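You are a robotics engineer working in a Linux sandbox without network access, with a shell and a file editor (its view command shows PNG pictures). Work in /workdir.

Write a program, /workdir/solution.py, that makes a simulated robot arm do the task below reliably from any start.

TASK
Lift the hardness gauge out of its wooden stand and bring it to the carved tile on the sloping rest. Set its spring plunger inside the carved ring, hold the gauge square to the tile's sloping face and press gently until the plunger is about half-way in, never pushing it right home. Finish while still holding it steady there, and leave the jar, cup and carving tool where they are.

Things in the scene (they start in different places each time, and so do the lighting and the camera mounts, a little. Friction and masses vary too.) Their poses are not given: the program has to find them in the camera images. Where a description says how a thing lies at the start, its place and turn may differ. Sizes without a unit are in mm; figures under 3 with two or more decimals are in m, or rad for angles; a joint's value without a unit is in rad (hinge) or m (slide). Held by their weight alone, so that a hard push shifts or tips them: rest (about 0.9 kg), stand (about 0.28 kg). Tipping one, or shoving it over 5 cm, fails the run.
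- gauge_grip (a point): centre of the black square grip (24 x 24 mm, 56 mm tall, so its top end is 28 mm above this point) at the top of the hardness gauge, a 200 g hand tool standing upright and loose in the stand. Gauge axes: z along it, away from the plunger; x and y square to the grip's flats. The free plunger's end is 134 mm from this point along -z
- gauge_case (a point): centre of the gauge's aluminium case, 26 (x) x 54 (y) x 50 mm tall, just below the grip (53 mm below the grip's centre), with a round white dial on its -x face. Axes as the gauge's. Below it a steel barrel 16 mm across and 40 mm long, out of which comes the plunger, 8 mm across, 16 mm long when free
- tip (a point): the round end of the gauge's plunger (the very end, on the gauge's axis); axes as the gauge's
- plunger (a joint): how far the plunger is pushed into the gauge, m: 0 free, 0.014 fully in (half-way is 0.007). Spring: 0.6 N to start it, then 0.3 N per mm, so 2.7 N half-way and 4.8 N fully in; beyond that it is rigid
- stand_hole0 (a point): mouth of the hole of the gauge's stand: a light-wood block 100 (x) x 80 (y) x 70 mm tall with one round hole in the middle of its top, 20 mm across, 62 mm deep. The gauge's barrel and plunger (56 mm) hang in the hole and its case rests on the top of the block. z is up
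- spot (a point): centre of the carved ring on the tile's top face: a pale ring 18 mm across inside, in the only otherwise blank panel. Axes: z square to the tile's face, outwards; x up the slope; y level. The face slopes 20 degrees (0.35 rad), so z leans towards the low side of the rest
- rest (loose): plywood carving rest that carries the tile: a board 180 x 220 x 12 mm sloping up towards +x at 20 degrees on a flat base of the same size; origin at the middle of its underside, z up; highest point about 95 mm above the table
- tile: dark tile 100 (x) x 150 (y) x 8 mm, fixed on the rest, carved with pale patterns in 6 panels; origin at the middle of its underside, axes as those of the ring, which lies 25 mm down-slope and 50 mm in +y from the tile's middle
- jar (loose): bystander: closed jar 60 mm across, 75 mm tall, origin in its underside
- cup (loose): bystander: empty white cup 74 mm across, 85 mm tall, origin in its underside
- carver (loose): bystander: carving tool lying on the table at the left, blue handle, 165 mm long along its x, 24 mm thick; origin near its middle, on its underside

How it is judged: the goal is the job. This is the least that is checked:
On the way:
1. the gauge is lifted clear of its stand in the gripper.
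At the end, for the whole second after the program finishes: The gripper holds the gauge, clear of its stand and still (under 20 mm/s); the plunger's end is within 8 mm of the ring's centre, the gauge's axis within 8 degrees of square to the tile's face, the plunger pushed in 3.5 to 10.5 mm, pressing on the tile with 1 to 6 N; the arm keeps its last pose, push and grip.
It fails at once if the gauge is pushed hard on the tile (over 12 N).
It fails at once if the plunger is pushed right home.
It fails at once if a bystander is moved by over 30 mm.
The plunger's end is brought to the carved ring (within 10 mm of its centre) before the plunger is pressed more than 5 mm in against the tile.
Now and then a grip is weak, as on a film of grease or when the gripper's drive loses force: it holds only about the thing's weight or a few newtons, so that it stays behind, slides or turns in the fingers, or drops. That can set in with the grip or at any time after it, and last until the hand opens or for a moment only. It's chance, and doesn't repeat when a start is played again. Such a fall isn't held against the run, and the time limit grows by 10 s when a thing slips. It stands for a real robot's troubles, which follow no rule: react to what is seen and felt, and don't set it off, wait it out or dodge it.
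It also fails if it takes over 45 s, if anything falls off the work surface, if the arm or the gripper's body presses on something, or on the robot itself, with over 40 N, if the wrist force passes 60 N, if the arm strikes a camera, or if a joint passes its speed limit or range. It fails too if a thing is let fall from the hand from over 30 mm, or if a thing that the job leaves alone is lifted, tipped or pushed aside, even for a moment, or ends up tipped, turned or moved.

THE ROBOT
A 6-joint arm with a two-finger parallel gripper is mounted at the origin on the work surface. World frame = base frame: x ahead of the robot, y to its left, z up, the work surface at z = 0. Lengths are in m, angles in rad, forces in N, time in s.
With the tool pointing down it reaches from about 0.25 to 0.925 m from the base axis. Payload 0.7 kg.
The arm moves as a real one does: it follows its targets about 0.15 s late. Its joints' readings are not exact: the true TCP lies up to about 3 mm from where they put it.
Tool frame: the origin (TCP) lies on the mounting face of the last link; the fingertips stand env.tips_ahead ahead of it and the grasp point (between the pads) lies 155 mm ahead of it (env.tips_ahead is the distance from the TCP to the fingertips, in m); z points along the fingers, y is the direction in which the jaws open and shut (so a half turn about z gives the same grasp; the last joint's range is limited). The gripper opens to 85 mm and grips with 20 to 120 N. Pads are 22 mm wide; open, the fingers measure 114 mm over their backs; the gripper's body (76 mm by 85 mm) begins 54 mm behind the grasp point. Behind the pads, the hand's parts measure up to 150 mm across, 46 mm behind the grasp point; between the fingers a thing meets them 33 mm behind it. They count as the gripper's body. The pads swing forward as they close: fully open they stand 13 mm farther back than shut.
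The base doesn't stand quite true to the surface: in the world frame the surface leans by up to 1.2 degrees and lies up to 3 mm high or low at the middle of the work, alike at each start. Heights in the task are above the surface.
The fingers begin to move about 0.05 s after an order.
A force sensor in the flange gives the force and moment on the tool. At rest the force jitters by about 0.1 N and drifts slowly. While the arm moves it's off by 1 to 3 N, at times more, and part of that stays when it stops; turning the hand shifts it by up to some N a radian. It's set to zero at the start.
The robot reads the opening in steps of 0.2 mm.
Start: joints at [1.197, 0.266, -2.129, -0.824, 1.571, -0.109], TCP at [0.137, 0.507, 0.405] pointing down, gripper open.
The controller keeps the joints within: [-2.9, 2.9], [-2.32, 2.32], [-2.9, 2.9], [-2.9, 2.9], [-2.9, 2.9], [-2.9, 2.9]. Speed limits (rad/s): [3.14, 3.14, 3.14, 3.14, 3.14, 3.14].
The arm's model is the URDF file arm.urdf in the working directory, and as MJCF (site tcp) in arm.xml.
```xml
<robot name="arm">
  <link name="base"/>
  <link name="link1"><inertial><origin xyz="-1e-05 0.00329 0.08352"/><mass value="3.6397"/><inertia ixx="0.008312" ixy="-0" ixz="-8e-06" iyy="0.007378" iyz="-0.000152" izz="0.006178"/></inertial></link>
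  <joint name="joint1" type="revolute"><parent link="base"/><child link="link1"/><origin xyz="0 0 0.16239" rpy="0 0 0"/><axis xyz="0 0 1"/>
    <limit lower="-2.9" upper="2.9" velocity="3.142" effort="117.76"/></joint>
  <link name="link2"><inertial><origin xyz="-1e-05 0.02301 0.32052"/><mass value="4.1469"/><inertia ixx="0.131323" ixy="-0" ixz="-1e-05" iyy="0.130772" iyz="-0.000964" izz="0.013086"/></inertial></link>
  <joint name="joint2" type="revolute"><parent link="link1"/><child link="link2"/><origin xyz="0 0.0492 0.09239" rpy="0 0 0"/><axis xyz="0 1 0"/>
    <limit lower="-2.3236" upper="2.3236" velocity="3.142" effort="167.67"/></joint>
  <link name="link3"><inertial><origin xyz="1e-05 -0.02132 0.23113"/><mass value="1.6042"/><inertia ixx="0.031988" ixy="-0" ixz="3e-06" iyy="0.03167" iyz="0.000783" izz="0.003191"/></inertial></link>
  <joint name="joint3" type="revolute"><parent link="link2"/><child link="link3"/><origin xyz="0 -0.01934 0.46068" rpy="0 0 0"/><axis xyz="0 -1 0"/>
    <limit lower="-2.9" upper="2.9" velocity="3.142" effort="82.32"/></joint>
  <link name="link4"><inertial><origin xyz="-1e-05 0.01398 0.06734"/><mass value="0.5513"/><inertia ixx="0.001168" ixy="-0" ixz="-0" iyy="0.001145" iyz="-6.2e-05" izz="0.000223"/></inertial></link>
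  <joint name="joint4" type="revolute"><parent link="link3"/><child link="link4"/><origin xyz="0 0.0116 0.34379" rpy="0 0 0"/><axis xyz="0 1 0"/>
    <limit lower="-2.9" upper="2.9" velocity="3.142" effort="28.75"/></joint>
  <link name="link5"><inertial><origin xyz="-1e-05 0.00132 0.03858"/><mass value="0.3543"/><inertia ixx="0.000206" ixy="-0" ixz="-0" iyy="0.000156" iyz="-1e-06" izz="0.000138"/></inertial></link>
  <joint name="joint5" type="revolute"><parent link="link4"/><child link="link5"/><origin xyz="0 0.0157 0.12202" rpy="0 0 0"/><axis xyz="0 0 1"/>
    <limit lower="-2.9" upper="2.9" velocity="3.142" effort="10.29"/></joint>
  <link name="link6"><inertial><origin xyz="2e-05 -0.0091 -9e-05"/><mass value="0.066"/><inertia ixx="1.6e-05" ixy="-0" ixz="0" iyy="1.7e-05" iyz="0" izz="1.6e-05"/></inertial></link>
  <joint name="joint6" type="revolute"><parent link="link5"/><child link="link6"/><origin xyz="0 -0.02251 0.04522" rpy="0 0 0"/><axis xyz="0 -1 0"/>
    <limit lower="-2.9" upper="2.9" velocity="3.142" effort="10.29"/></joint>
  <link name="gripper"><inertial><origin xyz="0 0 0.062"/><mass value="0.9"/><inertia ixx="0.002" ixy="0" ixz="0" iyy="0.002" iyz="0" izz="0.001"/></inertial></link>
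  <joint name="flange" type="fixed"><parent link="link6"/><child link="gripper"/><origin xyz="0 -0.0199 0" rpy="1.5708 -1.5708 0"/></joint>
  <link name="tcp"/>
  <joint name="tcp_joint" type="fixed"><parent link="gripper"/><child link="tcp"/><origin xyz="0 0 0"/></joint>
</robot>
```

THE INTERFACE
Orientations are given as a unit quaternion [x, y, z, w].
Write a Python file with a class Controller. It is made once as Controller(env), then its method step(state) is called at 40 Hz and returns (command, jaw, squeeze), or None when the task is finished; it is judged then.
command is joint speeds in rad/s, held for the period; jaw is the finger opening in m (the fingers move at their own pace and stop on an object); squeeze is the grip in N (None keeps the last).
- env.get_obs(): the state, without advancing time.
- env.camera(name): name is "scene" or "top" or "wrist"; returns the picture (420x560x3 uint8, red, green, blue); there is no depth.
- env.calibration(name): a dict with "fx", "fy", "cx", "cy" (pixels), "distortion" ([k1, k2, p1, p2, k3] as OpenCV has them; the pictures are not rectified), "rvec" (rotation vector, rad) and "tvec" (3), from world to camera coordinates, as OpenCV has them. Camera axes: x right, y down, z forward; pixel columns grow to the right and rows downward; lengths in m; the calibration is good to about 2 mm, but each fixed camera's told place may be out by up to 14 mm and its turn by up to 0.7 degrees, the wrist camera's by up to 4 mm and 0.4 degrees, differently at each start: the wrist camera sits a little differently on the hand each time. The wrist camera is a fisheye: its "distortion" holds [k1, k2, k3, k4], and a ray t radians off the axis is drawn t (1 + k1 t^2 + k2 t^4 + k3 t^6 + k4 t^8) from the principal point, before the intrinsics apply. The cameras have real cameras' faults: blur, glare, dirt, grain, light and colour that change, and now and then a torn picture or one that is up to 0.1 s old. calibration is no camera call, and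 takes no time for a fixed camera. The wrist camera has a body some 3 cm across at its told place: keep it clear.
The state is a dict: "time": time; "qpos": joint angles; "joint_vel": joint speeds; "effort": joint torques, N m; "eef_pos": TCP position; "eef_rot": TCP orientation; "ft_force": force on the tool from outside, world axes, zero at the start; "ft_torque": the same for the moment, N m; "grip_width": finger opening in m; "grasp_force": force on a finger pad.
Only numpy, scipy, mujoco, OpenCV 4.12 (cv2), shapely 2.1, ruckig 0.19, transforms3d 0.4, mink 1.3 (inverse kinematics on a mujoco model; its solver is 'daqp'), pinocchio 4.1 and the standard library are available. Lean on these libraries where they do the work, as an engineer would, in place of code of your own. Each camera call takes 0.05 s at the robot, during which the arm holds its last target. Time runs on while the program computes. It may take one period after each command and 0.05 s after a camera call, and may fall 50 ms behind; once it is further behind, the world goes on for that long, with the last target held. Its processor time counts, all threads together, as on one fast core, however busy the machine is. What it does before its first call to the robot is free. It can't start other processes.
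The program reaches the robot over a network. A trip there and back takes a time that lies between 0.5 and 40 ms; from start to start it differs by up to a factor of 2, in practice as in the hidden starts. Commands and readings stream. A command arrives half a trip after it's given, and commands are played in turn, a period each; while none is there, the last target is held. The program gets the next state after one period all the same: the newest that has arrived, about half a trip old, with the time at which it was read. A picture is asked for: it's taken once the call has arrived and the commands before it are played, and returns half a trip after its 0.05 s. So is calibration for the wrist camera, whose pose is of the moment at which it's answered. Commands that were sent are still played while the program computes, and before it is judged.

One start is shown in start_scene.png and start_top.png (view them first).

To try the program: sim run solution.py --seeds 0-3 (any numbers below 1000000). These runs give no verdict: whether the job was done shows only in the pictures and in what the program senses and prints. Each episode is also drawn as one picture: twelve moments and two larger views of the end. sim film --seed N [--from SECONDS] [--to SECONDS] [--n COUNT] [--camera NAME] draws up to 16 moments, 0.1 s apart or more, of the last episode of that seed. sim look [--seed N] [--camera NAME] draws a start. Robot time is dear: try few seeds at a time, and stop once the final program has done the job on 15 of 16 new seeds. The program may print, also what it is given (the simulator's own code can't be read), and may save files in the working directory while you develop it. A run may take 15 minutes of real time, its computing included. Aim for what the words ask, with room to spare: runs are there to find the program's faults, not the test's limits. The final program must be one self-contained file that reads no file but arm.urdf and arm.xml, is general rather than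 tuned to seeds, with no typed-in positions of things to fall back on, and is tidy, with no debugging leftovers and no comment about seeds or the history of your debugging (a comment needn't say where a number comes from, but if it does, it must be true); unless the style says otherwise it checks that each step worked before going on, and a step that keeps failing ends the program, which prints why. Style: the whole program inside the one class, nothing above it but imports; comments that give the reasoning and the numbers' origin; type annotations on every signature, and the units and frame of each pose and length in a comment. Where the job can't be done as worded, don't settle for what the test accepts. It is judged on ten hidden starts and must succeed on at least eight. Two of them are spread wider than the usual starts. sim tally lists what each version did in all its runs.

View /workdir/start_scene.png

View /workdir/start_top.png

```bash
cd /workdir; ls -la; cat arm.xml; sim --help; nproc; python -V
```

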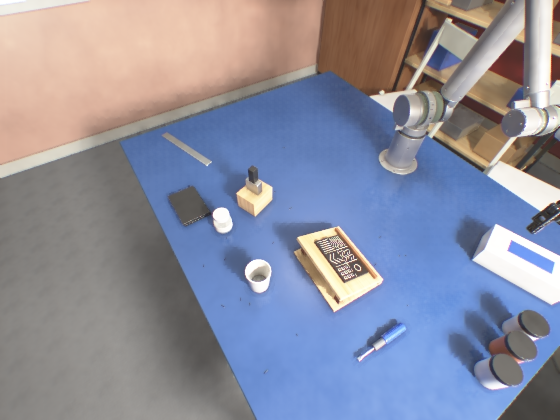

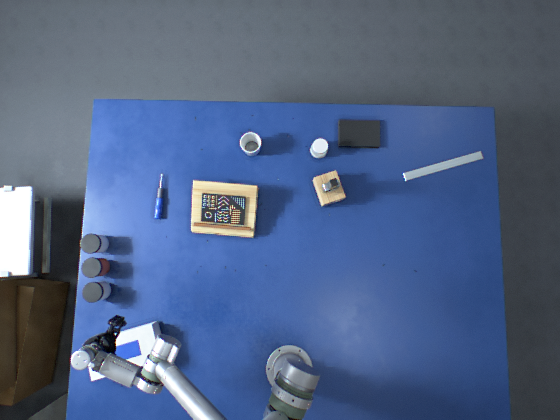

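```text
total 552
drwxr-xr-x  3 agent agent   4096 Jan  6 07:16 .
drwxr-xr-x 23 root  root    4096 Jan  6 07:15 ..
-rw-r--r--  1 agent agent   3024 Jan  1  1970 arm.urdf
-rw-r--r--  1 agent agent   2065 Jan  1  1970 arm.xml
drwxr-xr-x  2 agent agent   4096 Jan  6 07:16 pics
-rw-r--r--  1 agent agent 241924 Jan  1  1970 start_scene.png
-rw-r--r--  1 agent agent 297693 Jan  1  1970 start_top.png
<mujoco model="arm">
  <compiler angle="radian" eulerseq="XYZ"/>
  <worldbody>
    <body name="link1" pos="0 0 0.16239" euler="0 0 0">
      <joint name="joint1" axis="0 0 1" range="-2.9 2.9" armature="2.61"/>
      <inertial pos="-1e-05 0.00329 0.08352" mass="3.6397" fullinertia="0.008312 0.007378 0.006178 -0 -8e-06 -0.000152"/>
      <body name="link2" pos="0 0.0492 0.09239" euler="0 0 0">
        <joint name="joint2" axis="0 1 0" range="-2.3236 2.3236" armature="4.22"/>
        <inertial pos="-1e-05 0.02301 0.32052" mass="4.1469" fullinertia="0.131323 0.130772 0.013086 -0 -1e-05 -0.000964"/>
        <body name="link3" pos="0 -0.01934 0.46068" euler="0 0 0">
          <joint name="joint3" axis="0 -1 0" range="-2.9 2.9" armature="0.944"/>
          <inertial pos="1e-05 -0.02132 0.23113" mass="1.6042" fullinertia="0.031988 0.03167 0.003191 -0 3e-06 0.000783"/>
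          <body name="link4" pos="0 0.0116 0.34379" euler="0 0 0">
            <joint name="joint4" axis="0 1 0" range="-2.9 2.9" armature="0.153"/>
            <inertial pos="-1e-05 0.01398 0.06734" mass="0.5513" fullinertia="0.001168 0.001145 0.000223 -0 -0 -6.2e-05"/>
            <body name="link5" pos="0 0.0157 0.12202" euler="0 0 0">
              <joint name="joint5" axis="0 0 1" range="-2.9 2.9" armature="0.0351"/>
              <inertial pos="-1e-05 0.00132 0.03858" mass="0.3543" fullinertia="0.000206 0.000156 0.000138 -0 -0 -1e-06"/>
              <body name="link6" pos="0 -0.02251 0.04522" euler="0 0 0">
                <joint name="joint6" axis="0 -1 0" range="-2.9 2.9" armature="0.0277"/>
                <inertial pos="2e-05 -0.0091 -9e-05" mass="0.066" fullinertia="1.6e-05 1.7e-05 1.6e-05 -0 0 0"/>
                <body name="gripper" pos="0 -0.0199 0" euler="1.5708 -1.5708 0">
                  <inertial pos="0 0 0.062" mass="0.9" diaginertia="0.002 0.002 0.001"/>
                  <site name="tcp" pos="0 0 0"/>
                </body>
              </body>
            </body>
          </body>
        </body>
      </body>
    </body>
  </worldbody>
</mujoco>usage: sim [-h] {run,look,film,tally} ...

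positional arguments:
  {run,look,film,tally}

options:
  -h, --help            show this help message and exit
4
Python 3.13.15
```

```bash
cd /workdir; sim run --help; sim look --help; sim film --help; sim tally --help; ls pics; for s in 1 2 3 4 5 6; do sim look --seed $s --camera top; done; sim look --seed 1 --camera wrist; ls pics
```

```text
usage: sim run [-h] [--seeds SEEDS] [--film] program

positional arguments:
  program

options:
  -h, --help     show this help message and exit
  --seeds SEEDS
  --film
usage: sim look [-h] [--seed SEED] [--camera CAMERA]

options:
  -h, --help       show this help message and exit
  --seed SEED
  --camera CAMERA
usage: sim film [-h] [--seed SEED] [--from START] [--to STOP] [--n N]
                [--camera CAMERA]

options:
  -h, --help       show this help message and exit
  --seed SEED
  --from START
  --to STOP
  --n N
  --camera CAMERA
usage: sim tally [-h] [program]

positional arguments:
  program

options:
  -h, --help  show this help message and exit
picture: /workdir/pics/look_1.png
picture: /workdir/pics/look_2.png
picture: /workdir/pics/look_3.png
picture: /workdir/pics/look_4.png
picture: /workdir/pics/look_5.png
picture: /workdir/pics/look_6.png
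picture: /workdir/pics/look_7.png
look_1.png
look_2.png
look_3.png
look_4.png
look_5.png
look_6.png
look_7.png
```

```bash
cd /workdir; python -c "
import cv2,numpy as np
im=[cv2.imread(f'pics/look_{i}.png') for i in range(1,8)]
print([i.shape for i in im])
im=[cv2.resize(i,(560,420)) for i in im]; im+= [im[0]*0]*2
cv2.imwrite('m.png',np.vstack([np.hstack(im[i:i+3]) for i in (0,3,6)]))"
```

View /workdir/m.png

```text
[(420, 560, 3), (420, 560, 3), (420, 560, 3), (420, 560, 3), (420, 560, 3), (420, 560, 3), (420, 560, 3)]
```

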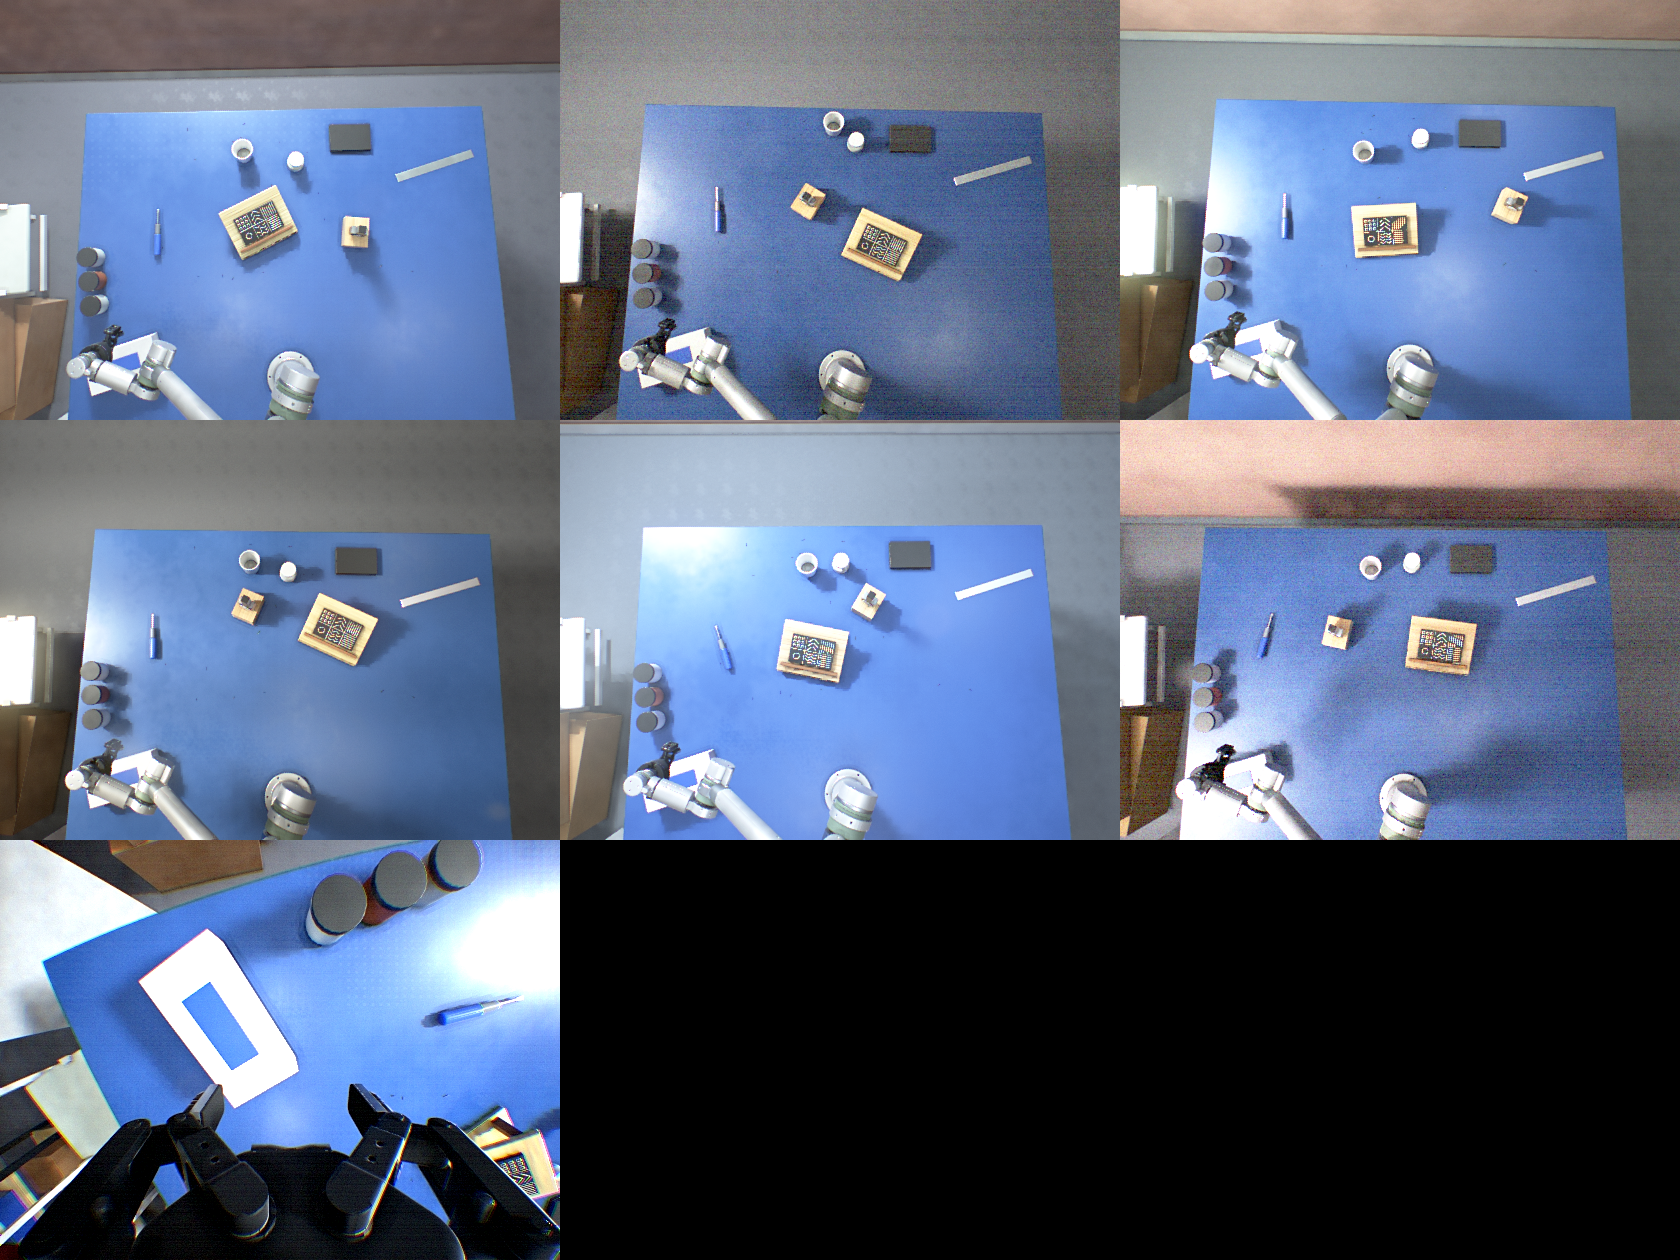

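```bash
cd /workdir; mkdir -p dev data; cat > dev/p0.py <<'E'
import numpy as np, pickle, time
class Controller:
    def __init__(s, env):
        s.env=env; s.n=0
        print([a for a in dir(env) if not a.startswith('_')], env.tips_ahead)
        st=env.get_obs(); print(st)
        d={'st':st}
        for c in ('top','scene','wrist'):
            d[c]=(env.camera(c),env.calibration(c)); print(c,d[c][1], env.get_obs()['time'])
        pickle.dump(d,open('/workdir/data/p0.pkl','wb'))
    def step(s,st):
        s.n+=1
        print(st['time'],st['grip_width'],st['ft_force'],st['qpos'][5], st['joint_vel'][5])
        if s.n>30: return None
        v=np.zeros(6); v[5]=0.5 if s.n<10 else 0
        return v,0.0,None
E
sim run dev/p0.py --seeds 1
```

```text
seed 1: ran (2.21 s)
  peaks (forces smoothed over 0.04 s; joint_speed as a share of its limit): {'wrist_N': 0.11, 'joint_speed': 0.14}
  printed:
    ['MotionError', 'calibration', 'camera', 'get_obs', 'tips_ahead'] 0.1734
    {'time': 0.0, 'qpos': array([ 1.19689714,  0.26621721, -2.12906222, -0.82314123,  1.5707997 ,
           -0.10909847]), 'joint_vel': array([-3.89822425e-04,  8.01798942e-05, -6.06462217e-04, -4.99772750e-04,
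            8.80280358e-04,  6.15424673e-04]), 'effort': array([  0.16670625, -21.8805491 ,  11.3007533 ,  -2.55266067,
             0.05516062,   0.05354492]), 'eef_pos': array([0.13737251, 0.50661914, 0.40418768]), 'eef_rot': array([ 7.94265815e-01,  6.07570049e-01, -5.74990611e-04,  3.45750751e-04]), 'ft_force': array([0., 0., 0.]), 'ft_torque': array([0.01133175, 0.00755407, 0.00426993]), 'grasp_force': 0.0, 'grip_width': 0.085466}
    top {'fx': 428.39124999999996, 'fy': 428.39124999999996, 'cx': 276.79625000000004, 'cy': 189.97875, 'distortion': array([0., 0., 0., 0., 0.]), 'rvec': array([ 2.09530843, -2.14096805,  0.16736622]), 'tvec': array([0.06739048, 0.61691095, 1.44903477])} 0.05
    scene {'fx': 288.98333333333335, 'fy': 288.98333333333335, 'cx': 279.5, 'cy': 209.5, 'distortion': array([-0.0033,  0.0014,  0.    ,  0.    ,  0.    ]), 'rvec': array([ 0.88907465,  2.670271  , -0.85394664]), 'tvec': array([ 0.4567406 , -0.27562509,  1.20632704])} 0.1083
    wrist {'fx': 207.41875000000002, 'fy': 207.9, 'cx': 279.5, 'cy': 209.5, 'distortion': array([0.3497, 0.0012, 0.    , 0.    ]), 'rvec': array([-2.85308473,  0.38023812,  0.05157614]), 'tvec': array([0.00679656, 0.47250556, 0.51633816])} 0.1583
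    0.1583 0.085466 [ 0.04294276  0.21488714 -0.10084335] -0.10910369970213801 0.00025792386589630205
    0.1833 0.085466 [0.1011742  0.09073288 0.09595799] -0.10910176056606359 0.0003764816222965073
    0.2083 0.085466 [-0.14946704  0.01682086 -0.0508519 ] -0.10910118483934754 0.000415905813134989
    0.2333 0.08305000000000001 [ 0.28239033 -0.22066456 -0.22745826] -0.10796590169687333 0.12417438035807776
    0.2583 0.079879 [-0.0293512   0.25029913 -0.31352766] -0.1037590438377929 0.19283370780040524
    0.2833 0.076557 [0.27871672 0.08933983 0.1559329 ] -0.09800668611206152 0.25516783267462245
    0.3083 0.07323500000000001 [0.02013108 0.59451188 0.14143234] -0.09073396391295134 0.3073811497574761
    0.3333 0.069762 [-0.10956894 -0.25313756  0.18870616] -0.08236736211984715 0.34549012270092117
    0.3583 0.066289 [ 0.08577556  0.12220138 -0.00225814] -0.07302876253849386 0.38083464023067487
    0.3833 0.062665 [-0.37458134 -0.1171901  -0.31177432] -0.06291908981852576 0.40615041244150296
    0.4083 0.059041 [-0.22881449  0.02194968  0.40321611] -0.052200702462615184 0.4267550078157265
    0.4333 0.055417 [-0.49762639  0.02756791 -0.17496172] -0.04147840726523046 0.3986529563640485
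    0.4583 0.051642 [-0.75480172 -0.20421931 -0.1026729 ] -0.03200231072038563 0.33907920638167144
    0.4833 0.04786700000000001 [-0.13316632  0.16124402  0.14248527] -0.02410171373975268 0.27764484309800436
    0.5083 0.043941 [-0.33410418  0.48717151  0.59454175] -0.01764086241164343 0.22387860910033036
    0.5333 0.040015 [-0.97532876  0.31075684  0.13982812] -0.012556123024167538 0.17518596828142766
    0.5583 0.036089 [-0.31420444  0.10220037  0.54558162] -0.008631653463609442 0.13368516237580952
    0.5833 0.032163000000000004 [-0.39306246  0.03489223  0.05151484] -0.005628069437294372 0.10190253657220379
    0.6083 0.028237 [-0.39493146 -0.15689444 -0.48075908] -0.0033580955476600724 0.07624288873345361
    0.6333 0.02416 [-0.5047777  -0.14329847 -0.23219075] -0.0016480636899684408 0.05786435332130067
    0.6583 0.020234000000000002 [-0.13988714 -0.35858674 -0.22680123] -0.0003653512594165607 0.043720422477931065
    0.6833 0.016157 [-0.03558267  0.07605281 -0.21971137] 0.0005874270035166393 0.0319107900936608
    0.7083 0.012231 [-0.42363326 -0.27898991 -0.34187999] 0.001302326609560593 0.023275313121269722
    0.7333 0.008456 [-0.48641624 -0.21298302 -0.15916525] 0.0018320140224944003 0.01740510553309678
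    0.7583 0.004681 [-0.7995292  -0.08908397 -0.22882082] 0.002223885716191653 0.012604717478556392
    0.7833 0.001208 [-0.47603783 -0.2704039  -0.08546866] 0.0025185728738485558 0.009753586344401231
    0.8083 0.000151 [-0.40305884 -0.29322793  0.08694765] 0.0027307552181422014 0.006842549029232623
    0.8333 0.0 [-0.53577999 -0.17008867  0.13296228] 0.0028938108801658587 0.004751938625301857
    0.8583 0.0 [-0.61433211 -0.30709487 -0.08294902] 0.0030154208457132707 0.0043451391835680675
    0.8833 0.0 [-0.51057332 -0.17013864 -0.23589953] 0.0031065997020496843 0.0021296281823314006
    0.9083 0.0 [-0.3512828  -0.13163279 -0.32054455] 0.003168215221908749 0.002567963308620827
seed 1 drawn, picture: /workdir/pics/film_1_1.png
1 run
```

```bash
cd /workdir; cat > dev/a.py <<'E'
import pickle,numpy as np,mujoco
from scipy.spatial.transform import Rotation as R
np.set_printoptions(precision=4,suppress=True)
d=pickle.load(open('data/p0.pkl','rb'));st=d['st']
Rt=R.from_quat(st['eef_rot']).as_matrix();print(Rt)
for c in ('top','scene','wrist'):
    k=d[c][1];Rc=R.from_rotvec(k['rvec']).as_matrix().T;p=-Rc@k['tvec'];print(c,p,'\n',Rc)
print(Rt.T@(p-st['eef_pos']),'\n',Rt.T@Rc)
m=mujoco.MjModel.from_xml_path('arm.xml');dd=mujoco.MjData(m);dd.qpos[:]=st['qpos'];mujoco.mj_forward(m,dd);print(dd.site_xpos,dd.site_xmat.reshape(3,3),dd.xpos)
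E
python dev/a.py
```

View /workdir/pics/film_1_1.png

```text
[[ 0.2617  0.9651 -0.0005]
 [ 0.9651 -0.2617 -0.0012]
 [-0.0013 -0.0001 -1.    ]]
top [0.3504 0.0253 1.5367] 
 [[-0.0195 -0.9838  0.178 ]
 [-0.9995  0.0233  0.0191]
 [-0.0229 -0.1775 -0.9838]]
scene [0.9266 0.4621 0.8171] 
 [[-0.799   0.4856 -0.3546]
 [ 0.6012  0.6521 -0.4617]
 [ 0.007  -0.5822 -0.813 ]]
wrist [0.1486 0.5724 0.3744] 
 [[ 0.9651 -0.2527 -0.0692]
 [-0.262  -0.9314 -0.2528]
 [-0.0006  0.2621 -0.965 ]]
[ 0.0665 -0.0064  0.0297] 
 [[-0.0003 -0.9654 -0.2609]
 [ 1.     -0.0001 -0.0005]
 [ 0.0004 -0.2609  0.9654]]
[[0.1374 0.5066 0.4042]] [[ 0.2617  0.9651 -0.0005]
 [ 0.9651 -0.2617 -0.0012]
 [-0.0013 -0.0002 -1.    ]] [[ 0.      0.      0.    ]
 [ 0.      0.      0.1624]
 [-0.0458  0.018   0.2548]
 [ 0.0165  0.1237  0.6992]
 [ 0.0909  0.3453  0.4468]
 [ 0.1209  0.4646  0.4467]
 [ 0.1374  0.5066  0.4241]
 [ 0.1374  0.5066  0.4042]]
```

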